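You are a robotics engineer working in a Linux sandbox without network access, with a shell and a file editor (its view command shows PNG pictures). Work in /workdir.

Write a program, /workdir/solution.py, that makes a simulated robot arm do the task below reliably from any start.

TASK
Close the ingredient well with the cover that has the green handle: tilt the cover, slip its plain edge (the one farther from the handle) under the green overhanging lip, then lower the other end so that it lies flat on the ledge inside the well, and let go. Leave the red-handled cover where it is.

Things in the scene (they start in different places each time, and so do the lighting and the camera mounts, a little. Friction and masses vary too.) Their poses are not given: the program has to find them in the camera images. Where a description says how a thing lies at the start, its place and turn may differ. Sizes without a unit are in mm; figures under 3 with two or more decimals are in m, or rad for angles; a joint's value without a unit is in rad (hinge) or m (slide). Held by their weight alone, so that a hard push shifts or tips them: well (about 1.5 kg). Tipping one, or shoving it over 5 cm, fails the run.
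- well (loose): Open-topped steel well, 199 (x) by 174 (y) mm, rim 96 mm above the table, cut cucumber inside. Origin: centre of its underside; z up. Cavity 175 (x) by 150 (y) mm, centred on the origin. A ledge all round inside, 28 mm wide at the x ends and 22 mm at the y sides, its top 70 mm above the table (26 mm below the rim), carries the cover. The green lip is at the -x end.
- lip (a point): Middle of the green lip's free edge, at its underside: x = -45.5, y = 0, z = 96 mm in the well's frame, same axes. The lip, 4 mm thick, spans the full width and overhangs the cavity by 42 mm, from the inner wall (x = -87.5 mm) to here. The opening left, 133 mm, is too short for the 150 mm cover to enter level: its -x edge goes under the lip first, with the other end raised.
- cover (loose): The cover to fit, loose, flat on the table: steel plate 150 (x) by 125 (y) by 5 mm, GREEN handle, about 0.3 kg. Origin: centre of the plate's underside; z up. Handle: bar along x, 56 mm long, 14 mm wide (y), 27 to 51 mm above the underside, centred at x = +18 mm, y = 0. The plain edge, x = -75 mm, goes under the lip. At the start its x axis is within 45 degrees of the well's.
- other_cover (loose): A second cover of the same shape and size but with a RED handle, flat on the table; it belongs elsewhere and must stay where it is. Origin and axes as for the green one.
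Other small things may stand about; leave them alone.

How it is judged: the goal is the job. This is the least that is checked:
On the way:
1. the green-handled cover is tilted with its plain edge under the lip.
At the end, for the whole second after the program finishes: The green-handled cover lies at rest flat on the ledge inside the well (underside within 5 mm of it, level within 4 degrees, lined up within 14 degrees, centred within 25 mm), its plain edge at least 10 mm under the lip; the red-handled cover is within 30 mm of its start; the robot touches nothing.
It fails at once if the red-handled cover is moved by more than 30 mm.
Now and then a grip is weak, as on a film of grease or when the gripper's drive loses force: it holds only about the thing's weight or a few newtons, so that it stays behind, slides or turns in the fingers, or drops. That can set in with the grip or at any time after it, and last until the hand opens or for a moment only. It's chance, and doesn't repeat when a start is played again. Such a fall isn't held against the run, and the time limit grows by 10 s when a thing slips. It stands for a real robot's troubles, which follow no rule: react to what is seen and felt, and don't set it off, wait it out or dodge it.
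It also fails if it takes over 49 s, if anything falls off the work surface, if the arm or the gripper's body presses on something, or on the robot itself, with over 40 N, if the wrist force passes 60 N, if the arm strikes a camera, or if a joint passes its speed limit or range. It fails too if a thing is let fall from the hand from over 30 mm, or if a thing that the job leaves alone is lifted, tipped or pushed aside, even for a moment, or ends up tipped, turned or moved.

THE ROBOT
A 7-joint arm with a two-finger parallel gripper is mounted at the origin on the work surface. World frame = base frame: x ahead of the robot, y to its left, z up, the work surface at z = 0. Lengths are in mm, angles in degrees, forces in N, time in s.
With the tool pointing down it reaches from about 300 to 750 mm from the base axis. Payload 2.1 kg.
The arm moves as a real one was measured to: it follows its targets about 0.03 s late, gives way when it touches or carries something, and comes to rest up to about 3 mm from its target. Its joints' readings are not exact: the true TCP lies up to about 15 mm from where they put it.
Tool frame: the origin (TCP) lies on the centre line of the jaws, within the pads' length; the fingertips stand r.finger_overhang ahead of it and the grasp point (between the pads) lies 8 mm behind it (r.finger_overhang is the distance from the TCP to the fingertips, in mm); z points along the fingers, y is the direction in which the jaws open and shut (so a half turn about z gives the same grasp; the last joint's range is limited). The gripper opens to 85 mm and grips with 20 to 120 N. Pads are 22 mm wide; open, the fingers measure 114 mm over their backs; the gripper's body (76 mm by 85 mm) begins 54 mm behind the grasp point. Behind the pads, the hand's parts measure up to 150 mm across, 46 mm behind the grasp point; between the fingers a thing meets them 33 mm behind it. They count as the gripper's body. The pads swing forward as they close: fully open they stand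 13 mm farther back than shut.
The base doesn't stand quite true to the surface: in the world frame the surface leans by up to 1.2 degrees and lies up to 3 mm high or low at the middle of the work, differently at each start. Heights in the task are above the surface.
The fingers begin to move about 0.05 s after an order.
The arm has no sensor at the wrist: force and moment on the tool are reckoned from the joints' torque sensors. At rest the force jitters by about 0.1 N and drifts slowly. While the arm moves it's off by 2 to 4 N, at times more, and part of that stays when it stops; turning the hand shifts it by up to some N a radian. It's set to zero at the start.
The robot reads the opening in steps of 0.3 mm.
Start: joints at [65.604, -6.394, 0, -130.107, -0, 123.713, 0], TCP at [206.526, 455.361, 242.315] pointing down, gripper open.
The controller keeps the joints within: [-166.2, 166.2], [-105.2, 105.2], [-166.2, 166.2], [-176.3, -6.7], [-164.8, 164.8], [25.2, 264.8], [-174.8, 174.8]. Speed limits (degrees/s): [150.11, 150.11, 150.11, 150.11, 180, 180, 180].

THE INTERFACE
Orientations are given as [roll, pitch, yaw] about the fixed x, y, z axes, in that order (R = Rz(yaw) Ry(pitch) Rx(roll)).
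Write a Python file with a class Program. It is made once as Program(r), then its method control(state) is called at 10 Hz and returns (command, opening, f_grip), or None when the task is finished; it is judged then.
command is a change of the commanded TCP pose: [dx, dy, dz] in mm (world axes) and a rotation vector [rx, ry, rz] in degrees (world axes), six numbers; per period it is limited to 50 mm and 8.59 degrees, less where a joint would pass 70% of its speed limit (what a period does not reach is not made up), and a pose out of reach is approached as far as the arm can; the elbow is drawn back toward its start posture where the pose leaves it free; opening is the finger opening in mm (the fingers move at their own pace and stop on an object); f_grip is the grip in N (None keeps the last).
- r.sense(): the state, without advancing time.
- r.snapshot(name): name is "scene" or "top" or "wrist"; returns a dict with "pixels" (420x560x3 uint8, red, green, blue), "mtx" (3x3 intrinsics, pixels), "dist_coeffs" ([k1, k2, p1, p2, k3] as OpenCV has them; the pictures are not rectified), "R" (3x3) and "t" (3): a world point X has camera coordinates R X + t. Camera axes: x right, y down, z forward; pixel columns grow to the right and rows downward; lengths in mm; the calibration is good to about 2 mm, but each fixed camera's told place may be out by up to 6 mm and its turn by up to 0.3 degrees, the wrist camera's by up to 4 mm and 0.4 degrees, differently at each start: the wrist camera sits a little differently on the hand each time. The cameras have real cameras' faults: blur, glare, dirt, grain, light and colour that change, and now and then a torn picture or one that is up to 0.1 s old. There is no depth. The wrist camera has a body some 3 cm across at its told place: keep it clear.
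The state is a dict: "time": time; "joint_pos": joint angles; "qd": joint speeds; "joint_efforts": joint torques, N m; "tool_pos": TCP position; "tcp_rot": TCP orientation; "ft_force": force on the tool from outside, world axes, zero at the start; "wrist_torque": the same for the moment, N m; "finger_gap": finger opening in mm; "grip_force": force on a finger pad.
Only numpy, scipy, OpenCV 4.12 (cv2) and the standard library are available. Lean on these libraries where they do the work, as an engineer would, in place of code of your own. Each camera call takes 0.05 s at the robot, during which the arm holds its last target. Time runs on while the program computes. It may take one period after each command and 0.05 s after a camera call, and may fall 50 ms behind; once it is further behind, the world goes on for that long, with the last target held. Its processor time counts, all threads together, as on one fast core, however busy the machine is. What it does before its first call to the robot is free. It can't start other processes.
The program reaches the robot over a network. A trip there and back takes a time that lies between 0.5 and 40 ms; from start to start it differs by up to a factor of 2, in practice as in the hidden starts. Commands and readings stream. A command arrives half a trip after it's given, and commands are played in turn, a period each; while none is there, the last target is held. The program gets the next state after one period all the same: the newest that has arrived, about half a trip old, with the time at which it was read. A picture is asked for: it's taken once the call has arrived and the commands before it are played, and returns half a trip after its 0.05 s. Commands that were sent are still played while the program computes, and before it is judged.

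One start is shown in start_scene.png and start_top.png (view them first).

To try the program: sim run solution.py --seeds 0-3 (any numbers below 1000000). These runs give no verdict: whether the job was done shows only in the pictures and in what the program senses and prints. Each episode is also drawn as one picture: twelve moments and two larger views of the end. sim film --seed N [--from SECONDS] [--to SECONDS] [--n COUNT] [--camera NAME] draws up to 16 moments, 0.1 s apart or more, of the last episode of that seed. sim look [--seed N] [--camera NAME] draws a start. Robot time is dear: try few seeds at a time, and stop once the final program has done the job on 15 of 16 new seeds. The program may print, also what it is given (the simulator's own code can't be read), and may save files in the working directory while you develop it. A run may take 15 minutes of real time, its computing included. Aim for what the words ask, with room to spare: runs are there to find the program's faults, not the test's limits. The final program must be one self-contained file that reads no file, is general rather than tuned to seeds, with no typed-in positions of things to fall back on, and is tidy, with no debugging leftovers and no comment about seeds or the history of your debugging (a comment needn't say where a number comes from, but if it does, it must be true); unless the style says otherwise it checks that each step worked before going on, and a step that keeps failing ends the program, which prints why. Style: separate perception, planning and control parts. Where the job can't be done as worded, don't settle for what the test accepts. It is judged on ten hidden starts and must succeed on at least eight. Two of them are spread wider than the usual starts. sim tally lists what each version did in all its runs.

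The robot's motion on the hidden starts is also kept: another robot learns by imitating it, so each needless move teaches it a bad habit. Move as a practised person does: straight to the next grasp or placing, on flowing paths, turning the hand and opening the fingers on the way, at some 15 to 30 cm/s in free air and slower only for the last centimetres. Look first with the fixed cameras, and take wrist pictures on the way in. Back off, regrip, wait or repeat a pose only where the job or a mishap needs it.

View /workdir/start_scene.png

View /workdir/start_top.png

```bash
cd /workdir; ls -la; sim --help; sim run --help; sim look --help; sim film --help; nproc; python3 -c "import cv2,scipy,numpy;print(cv2.__version__,scipy.__version__,numpy.__version__)"
```

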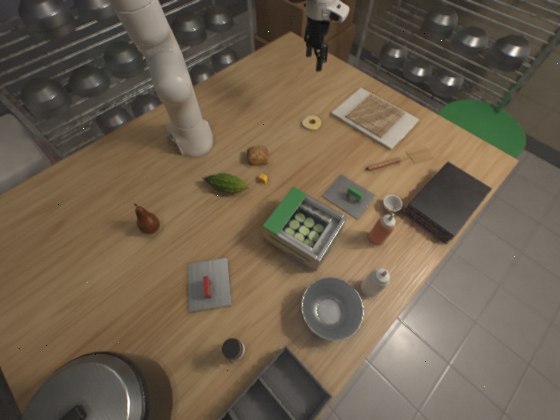

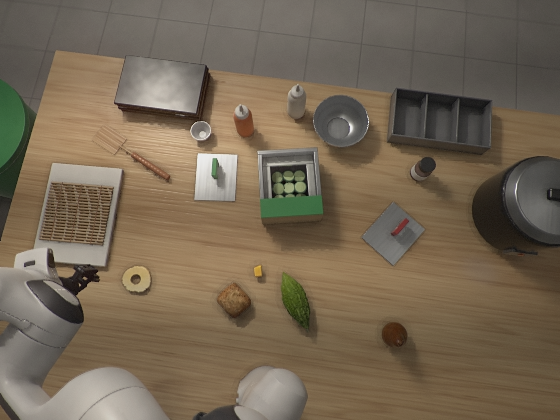

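```text
total 624
drwxr-xr-x  3 agent agent   4096 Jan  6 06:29 .
drwxr-xr-x 23 root  root    4096 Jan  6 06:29 ..
drwxr-xr-x  2 agent agent   4096 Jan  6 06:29 pics
-rw-r--r--  1 agent agent 319472 Jan  1  1970 start_scene.png
-rw-r--r--  1 agent agent 303696 Jan  1  1970 start_top.png
usage: sim [-h] {run,look,film,tally} ...

positional arguments:
  {run,look,film,tally}

options:
  -h, --help            show this help message and exit
usage: sim run [-h] [--seeds SEEDS] [--film] program

positional arguments:
  program

options:
  -h, --help     show this help message and exit
  --seeds SEEDS
  --film
usage: sim look [-h] [--seed SEED] [--camera CAMERA]

options:
  -h, --help       show this help message and exit
  --seed SEED
  --camera CAMERA
usage: sim film [-h] [--seed SEED] [--from START] [--to STOP] [--n N]
                [--camera CAMERA]

options:
  -h, --help       show this help message and exit
  --seed SEED
  --from START
  --to STOP
  --n N
  --camera CAMERA
4
4.12.0 1.16.1 2.3.5
```

```bash
cd /workdir; mkdir -p data; cat > grab.py <<'E'
import numpy as np, pickle, time, glob
class Program:
    def __init__(s,r):
        s.r=r
        d={n:[r.snapshot(n) for _ in range(2)] for n in ("scene","top","wrist")}
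        d['state']=r.sense()
        print(r.finger_overhang,[a for a in dir(r) if not a.startswith('_')])
        k=len(glob.glob('/workdir/data/start*.pkl'))
        pickle.dump(d,open('/workdir/data/start%02d.pkl'%k,'wb'))
        if k==0:
            print(d['state'])
            for n in ("scene","top","wrist"):
                print(n,{a:b for a,b in d[n][0].items() if a!='pixels'})
    def control(s,st): return None
E
sim run grab.py --seeds 0-0; ls data pics
```

```text
seed 0: ran (1.64 s)
  peaks (forces smoothed over 0.04 s; joint_speed as a share of its limit): {'wrist_N': 0.03, 'joint_speed': 0.0}
  printed:
    11.0 ['PlanningError', 'finger_overhang', 'sense', 'snapshot']
    {'time': 0.3417, 'joint_pos': array([ 6.55936150e+01, -6.43888548e+00, -3.43459811e-05, -1.30244126e+02,
           -3.82080344e-03,  1.23738121e+02, -6.86959648e-05]), 'qd': array([-0.00712679,  0.18337067, -0.03174148, -0.03306417, -0.09120859,
           -0.06108185, -0.08269539]), 'joint_efforts': array([ -0.08224234, -27.47222039,  -0.21954797,  23.65482202,
             0.65875517,   2.67130838,   0.09047662]), 'tool_pos': array([206.28569044, 454.59063447, 241.66092962]), 'tcp_rot': array([1.79996829e+02, 6.71190471e-02, 6.55957716e+01]), 'ft_force': array([-0.16429208, -0.27654529,  0.02378366]), 'wrist_torque': array([-0.05455643,  0.02358334,  0.02123256]), 'grip_force': 0.0, 'finger_gap': 85.39999999999999}
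    scene {'mtx': array([[290.61666667,   0.        , 279.5       ],
           [  0.        , 290.61666667, 209.5       ],
           [  0.        ,   0.        ,   1.        ]]), 'dist_coeffs': array([0.0016, 0.    , 0.    , 0.    , 0.    ]), 'R': array([[ 0.69102756,  0.72273959,  0.01133077],
           [ 0.61018405, -0.57486381, -0.54516698],
           [-0.38750011,  0.38363926, -0.83825091]]), 't': array([-321.98314786, -245.11006862, 1196.98210236])}
    top {'mtx': array([[404.2675    ,   0.        , 282.69666667],
           [  0.        , 404.39      , 211.36083333],
           [  0.        ,   0.        ,   1.        ]]), 'dist_coeffs': array([ 5.900e-03, -4.444e-02, -1.500e-04, -7.000e-05,  3.001e-02]), 'R': array([[ 0.0219114 , -0.99973262, -0.00738806],
           [-0.97614751, -0.01979672, -0.21620391],
           [ 0.21599984,  0.01194916, -0.97632028]]), 't': array([ -10.46648435,  483.75690487, 1137.33382777])}
    wrist {'mtx': array([[383.39 ,   0.   , 279.5  ],
           [  0.   , 382.375, 209.5  ],
           [  0.   ,   0.   ,   1.   ]]), 'dist_coeffs': array([-0.06945,  0.055  ,  0.     ,  0.     ,  0.     ]), 'R': array([[-9.10779972e-01,  4.12891942e-01, -2.94723152e-04],
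           [ 3.94651459e-01,  8.70753478e-01,  2.93323381e-01],
           [ 1.21367492e-01,  2.67036748e-01, -9.56013236e-01]]), 't': array([  -2.26170321, -514.30652659,  232.60958369])}
1 run
data:
start00.pkl

pics:
```

```bash
cd /workdir; sim run grab.py --seeds 1-23 | grep -c ran; ls data pics; cat > mont.py <<'E'
import pickle,cv2,numpy as np,glob
fs=sorted(glob.glob('data/start*.pkl'))
for cam in ('top','scene','wrist'):
  for j in range(0,len(fs),12):
    ims=[pickle.load(open(f,'rb'))[cam][0]['pixels'][...,::-1] for f in fs[j:j+12]]
    cv2.imwrite(f'pics/m_{cam}{j}.png',np.vstack([np.hstack(ims[i:i+4]) for i in range(0,12,4)]))
E
python3 mont.py; sim tally
```

```text
23
data:
start00.pkl
start01.pkl
start02.pkl
start03.pkl
start04.pkl
start05.pkl
start06.pkl
start07.pkl
start08.pkl
start09.pkl
start10.pkl
start11.pkl
start12.pkl
start13.pkl
start14.pkl
start15.pkl
start16.pkl
start17.pkl
start18.pkl
start19.pkl
start20.pkl
start21.pkl
start22.pkl
start23.pkl

pics:
version 1, grab.py: 24 runs, on seeds 0-23; peak wrist force 0 N, highest fall 0 mm, largest shift of a thing to be left alone 0 mm
The program as it stands hasn't run.
```

View /workdir/pics/m_top0.png

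View /workdir/pics/m_top12.png

View /workdir/pics/m_scene0.png

View /workdir/pics/m_wrist0.png

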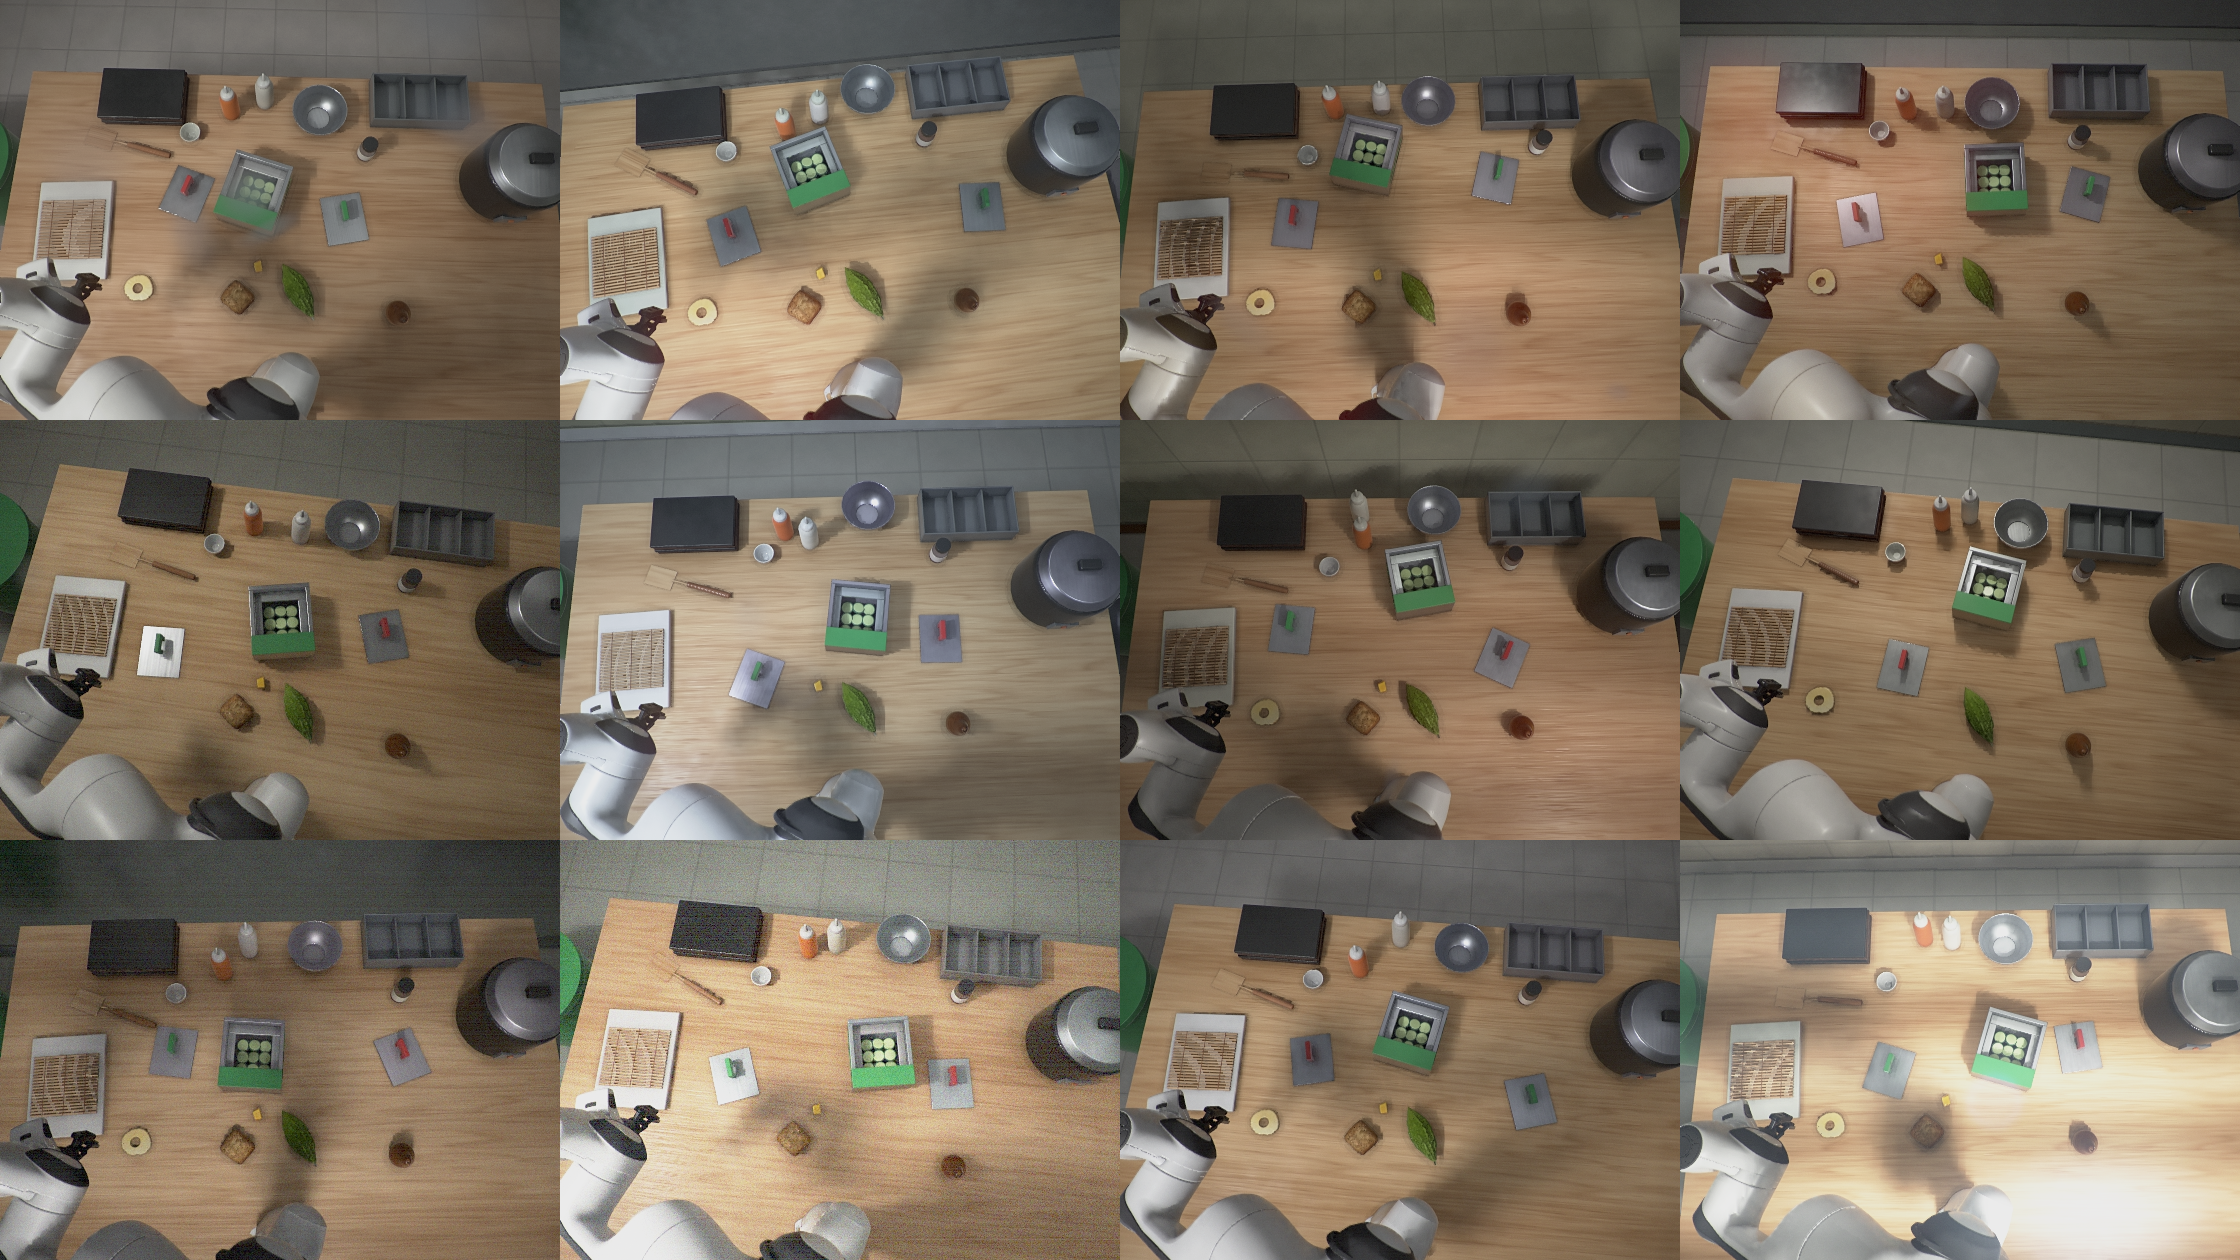

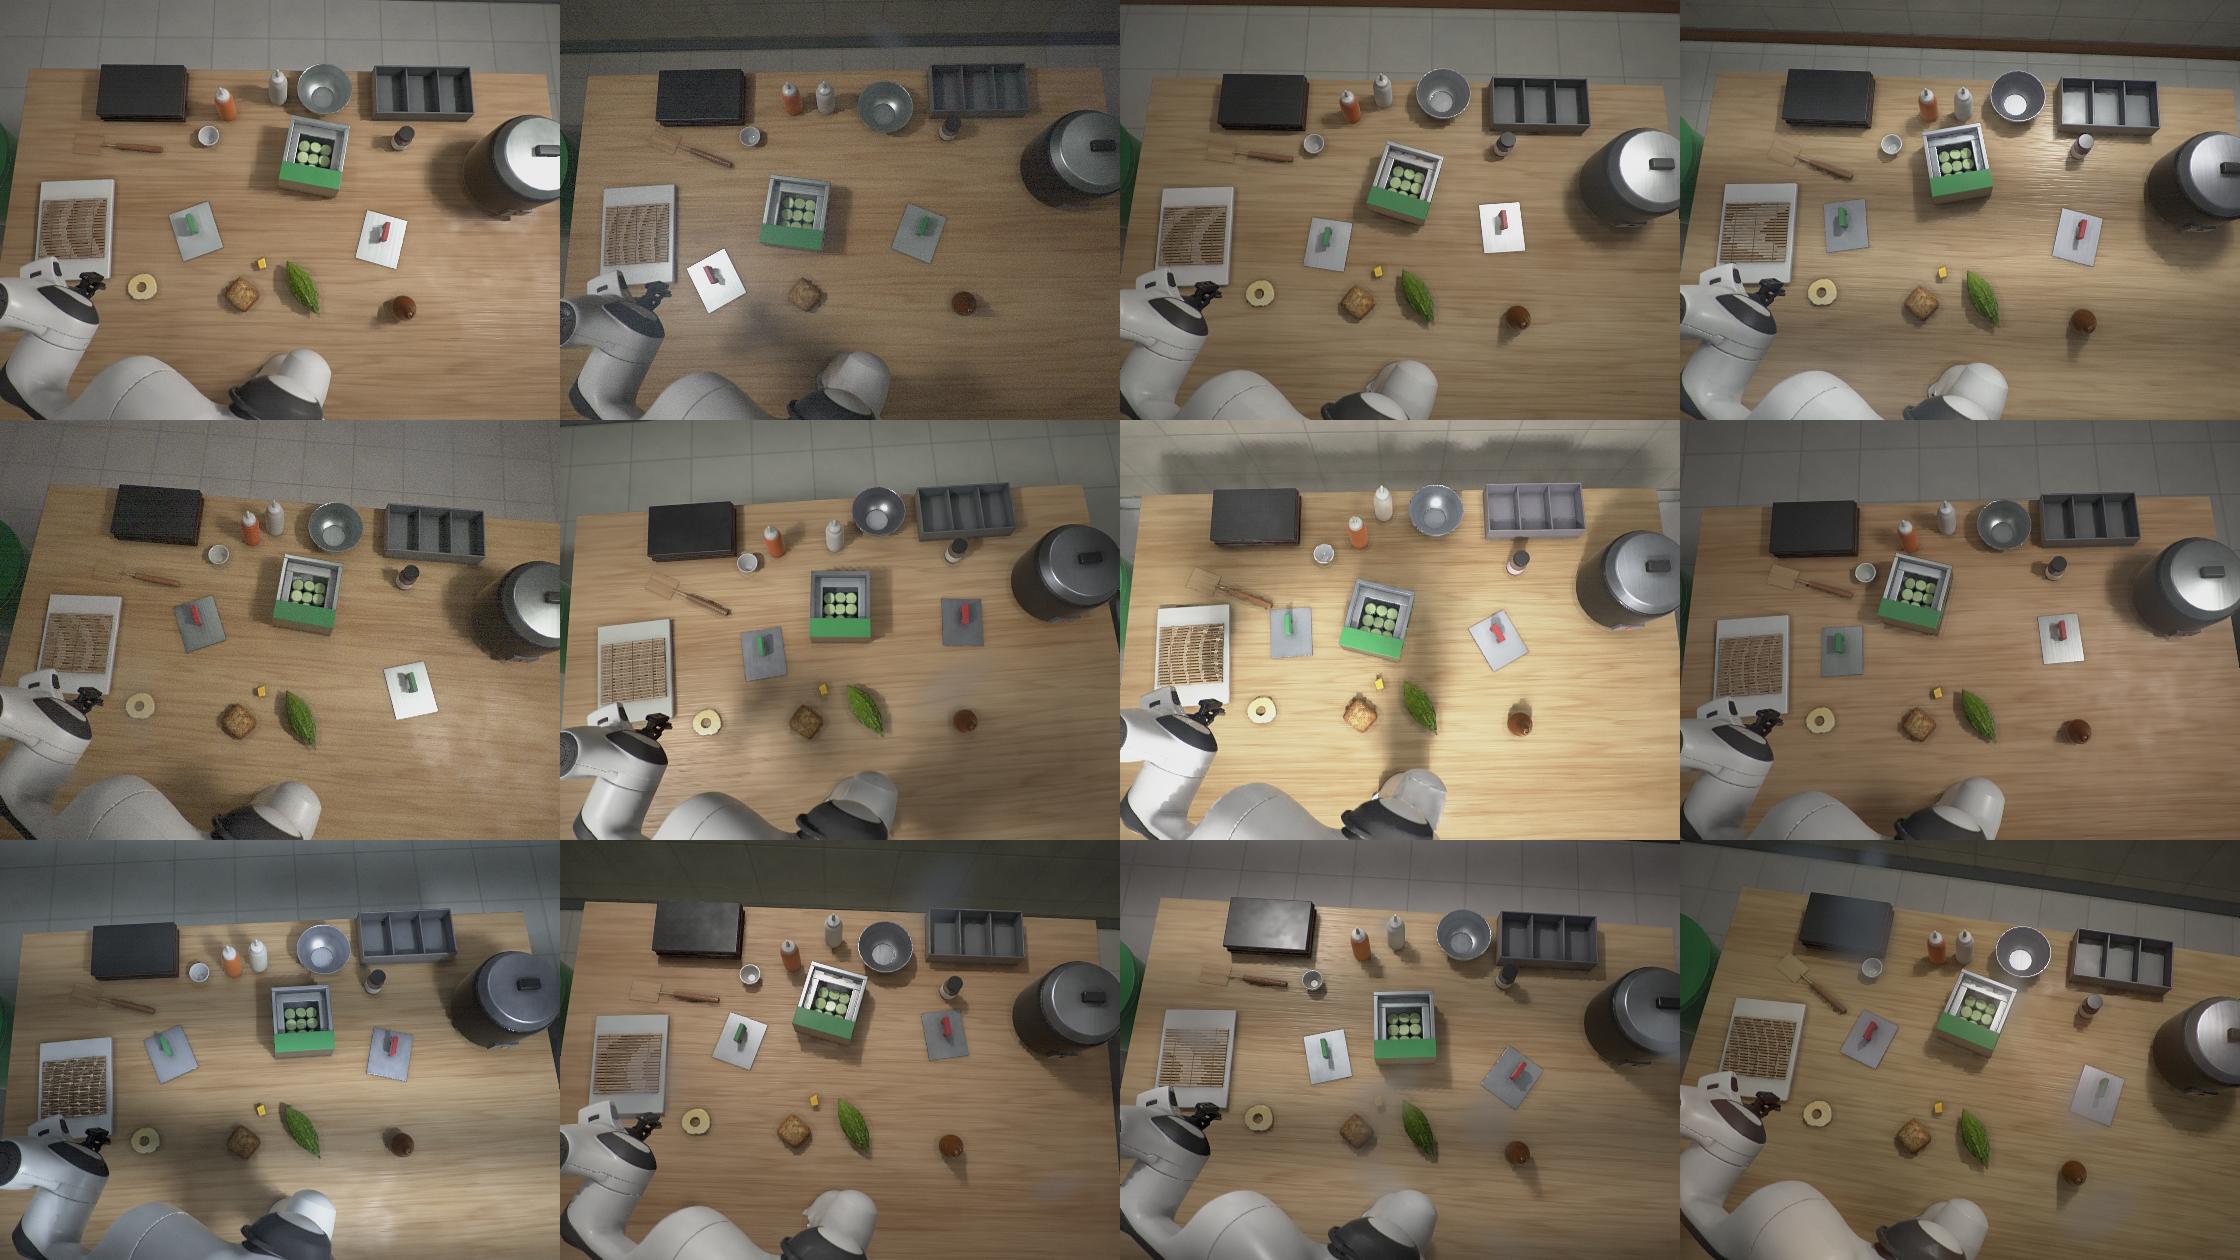

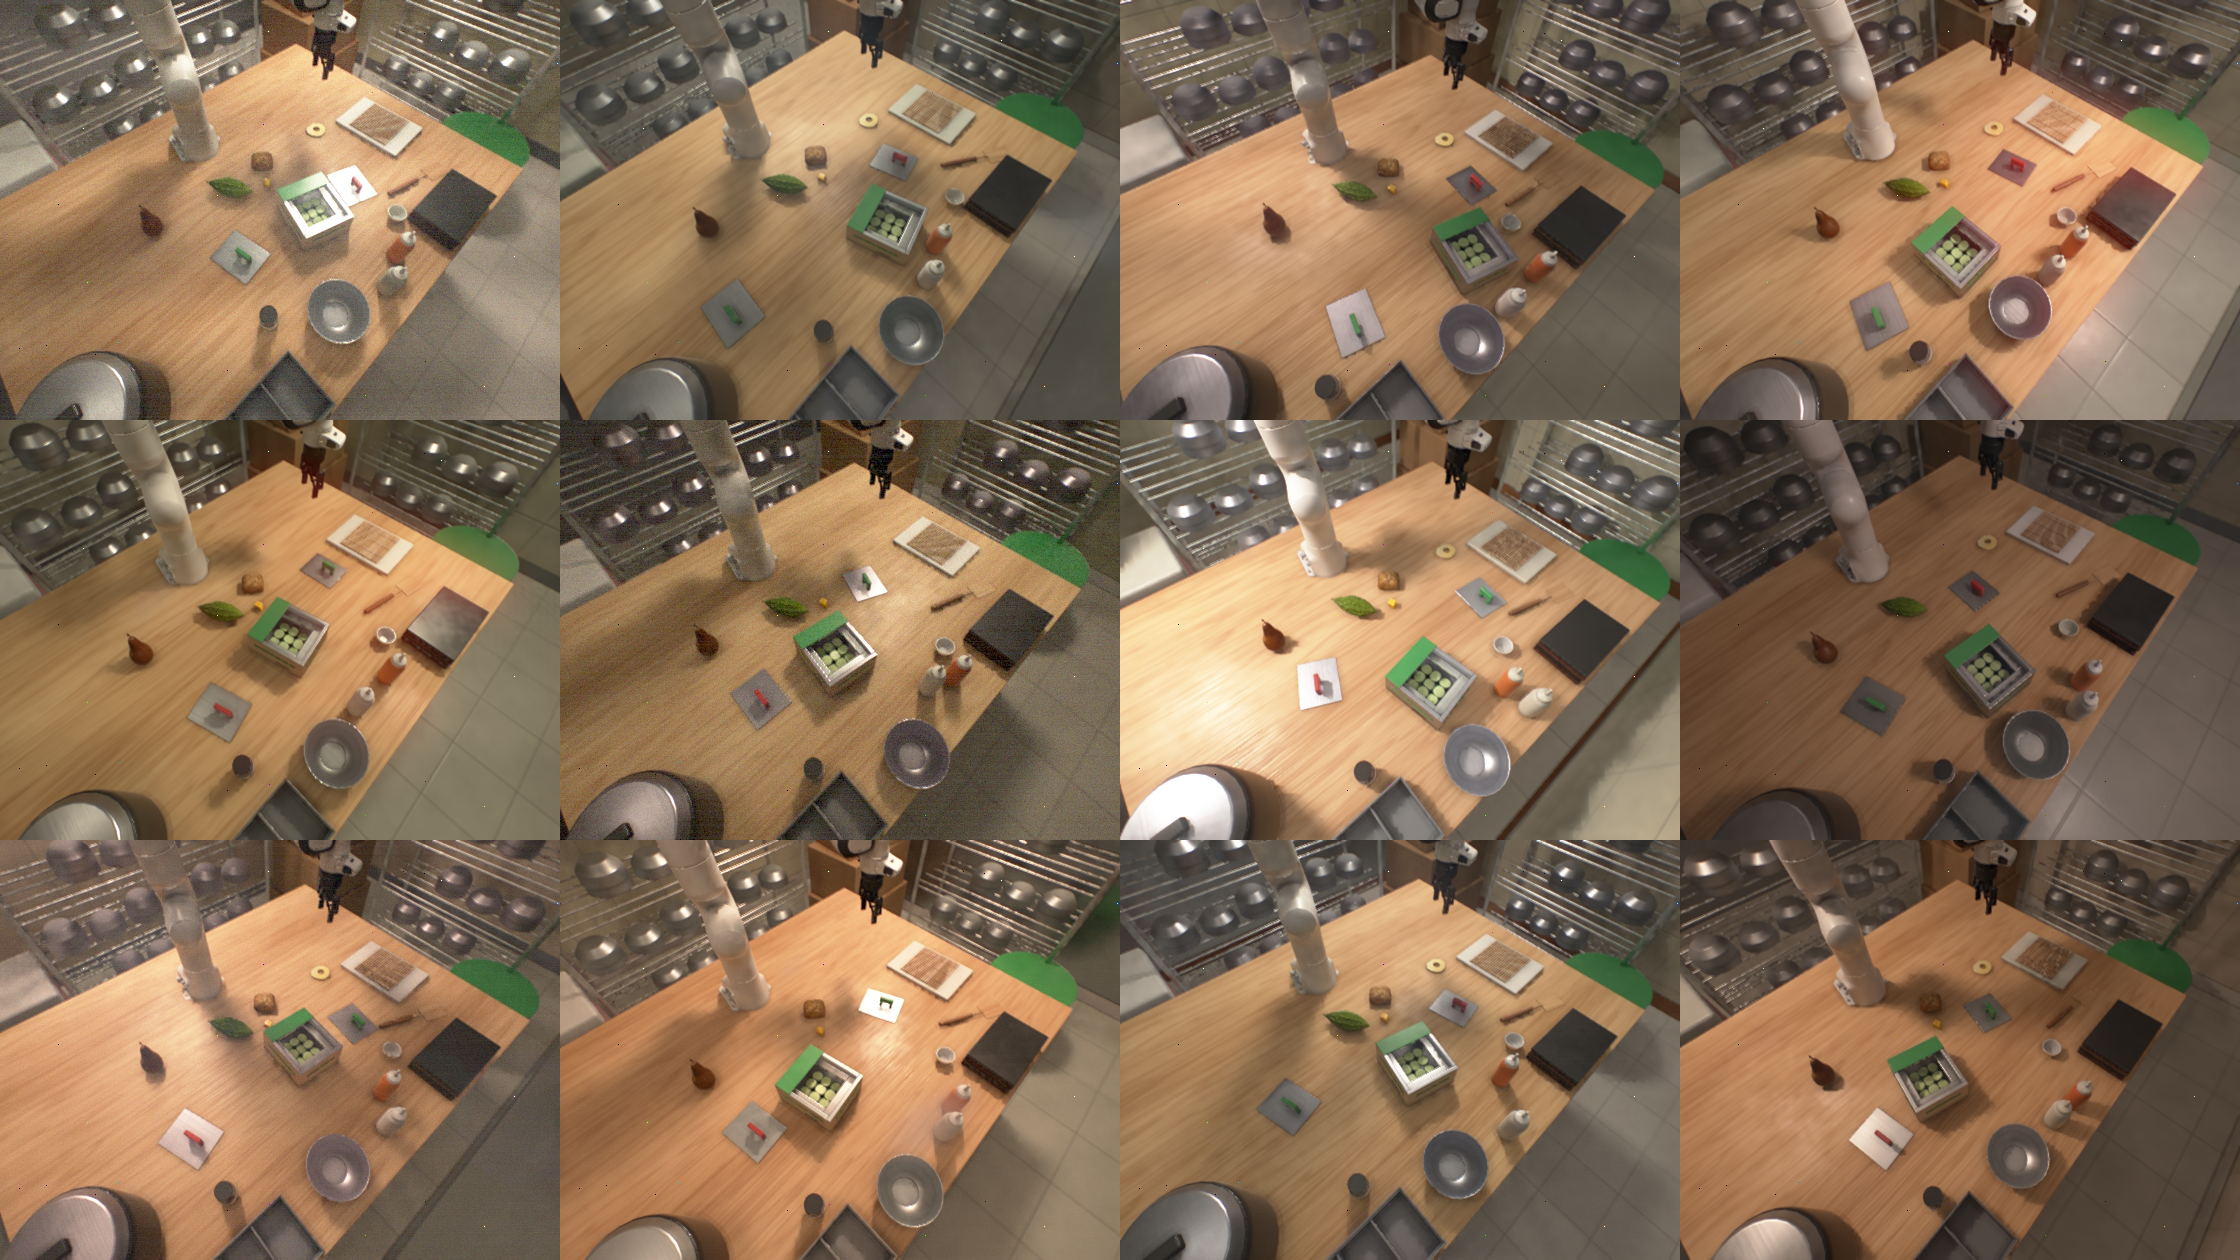

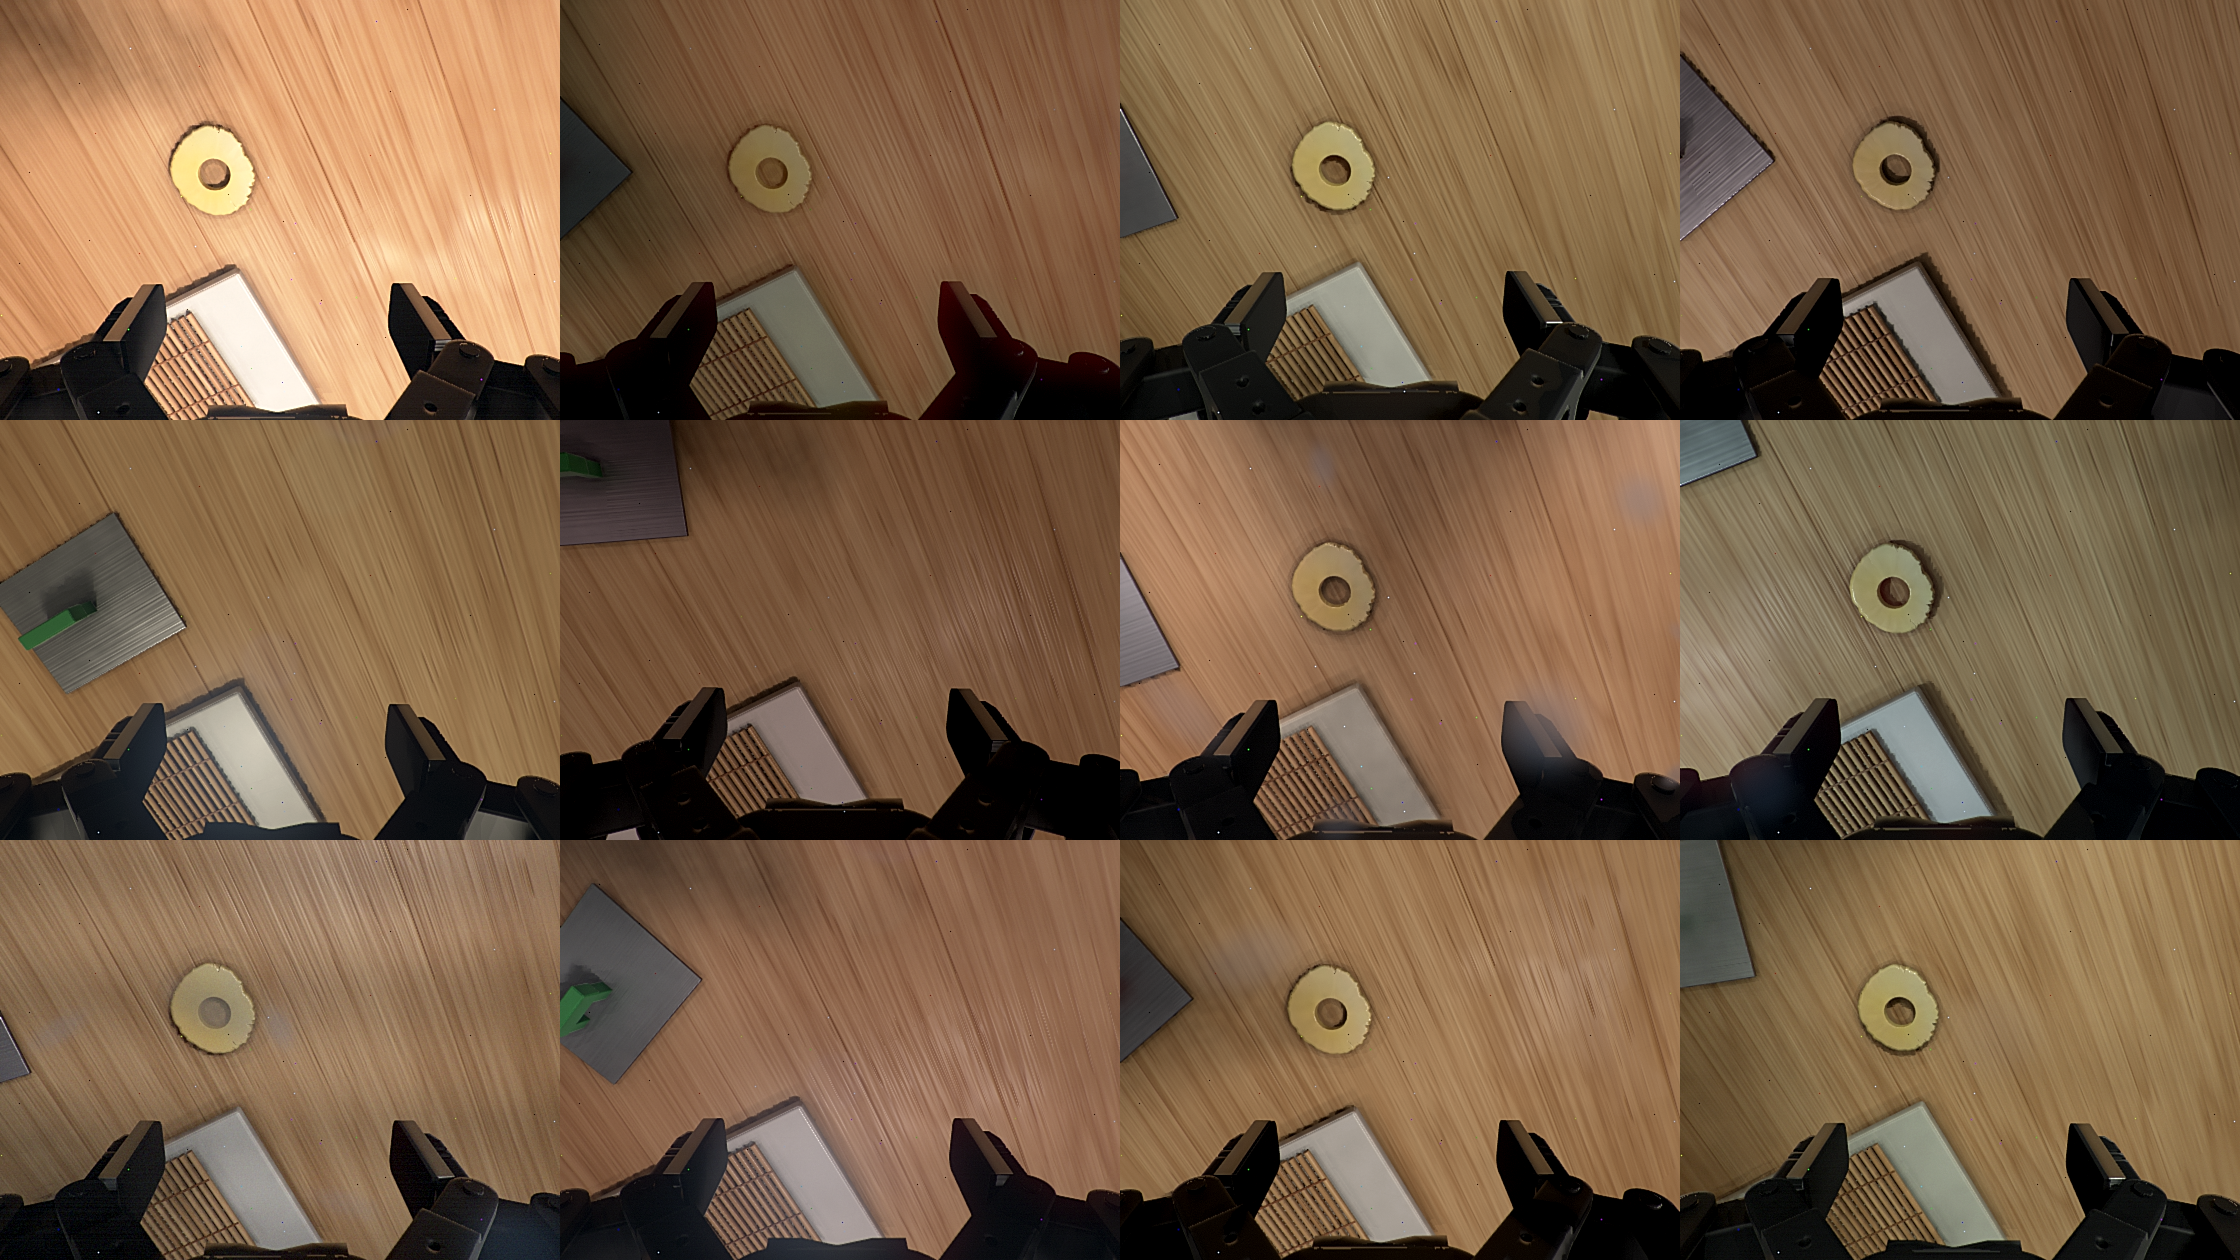

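```bash
cd /workdir; cat > crop.py <<'E'
import pickle,cv2,numpy as np,glob
from scipy.spatial.transform import Rotation as Ro
fs=sorted(glob.glob('data/start*.pkl'))
for f in fs[:4]:
    d=pickle.load(open(f,'rb')); s=d['state']; w=d['wrist'][1]
    Rt=Ro.from_euler('xyz',s['tcp_rot'],degrees=True).as_matrix()
    print(Rt.T@(-w['R'].T@w['t']-s['tool_pos']),Ro.from_matrix(Rt.T@w['R'].T).as_euler('xyz',degrees=True), -d['top'][0]['R'].T@d['top'][0]['t'],-d['scene'][0]['R'].T@d['scene'][0]['t'])
rows=[]
for i in (0,9,11,23):
    d=pickle.load(open(fs[i],'rb'))
    rows.append(np.hstack([cv2.resize(d['top'][0]['pixels'][120:290,140:460,::-1],None,fx=3,fy=3,interpolation=cv2.INTER_CUBIC),cv2.resize(d['scene'][0]['pixels'][150:320,150:400,::-1],None,fx=3,fy=3,interpolation=cv2.INTER_CUBIC)]))
cv2.imwrite('pics/c.png',np.vstack(rows))
E
python3 crop.py
```

View /workdir/pics/c.png

```text
[ -75.90656005   -2.52532965 -131.48574308] [-1.71241481e+01 -1.37335705e-02 -9.00175854e+01] [ 226.78351215  -14.47707224 1214.91488553] [ 835.89218012 -367.40426735  873.39373376]
[ -75.90715383   -2.52320094 -131.48506711] [-1.71240414e+01 -1.37515635e-02 -9.00174083e+01] [ 245.52449079   21.0325828  1198.05381875] [ 834.19201732 -335.95331308  869.84633891]
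[ -75.90696174   -2.52474912 -131.4856461 ] [-1.71241050e+01 -1.38778405e-02 -9.00176234e+01] [ 256.75827392   -5.14424159 1223.68013709] [ 858.77410698 -337.9289791   864.22314321]
[ -75.90692325   -2.5245039  -131.48548365] [-1.71241262e+01 -1.37987464e-02 -9.00178870e+01] [ 228.13186955  -19.50196924 1221.13212694] [ 807.81840043 -336.645531    872.56622286]
```

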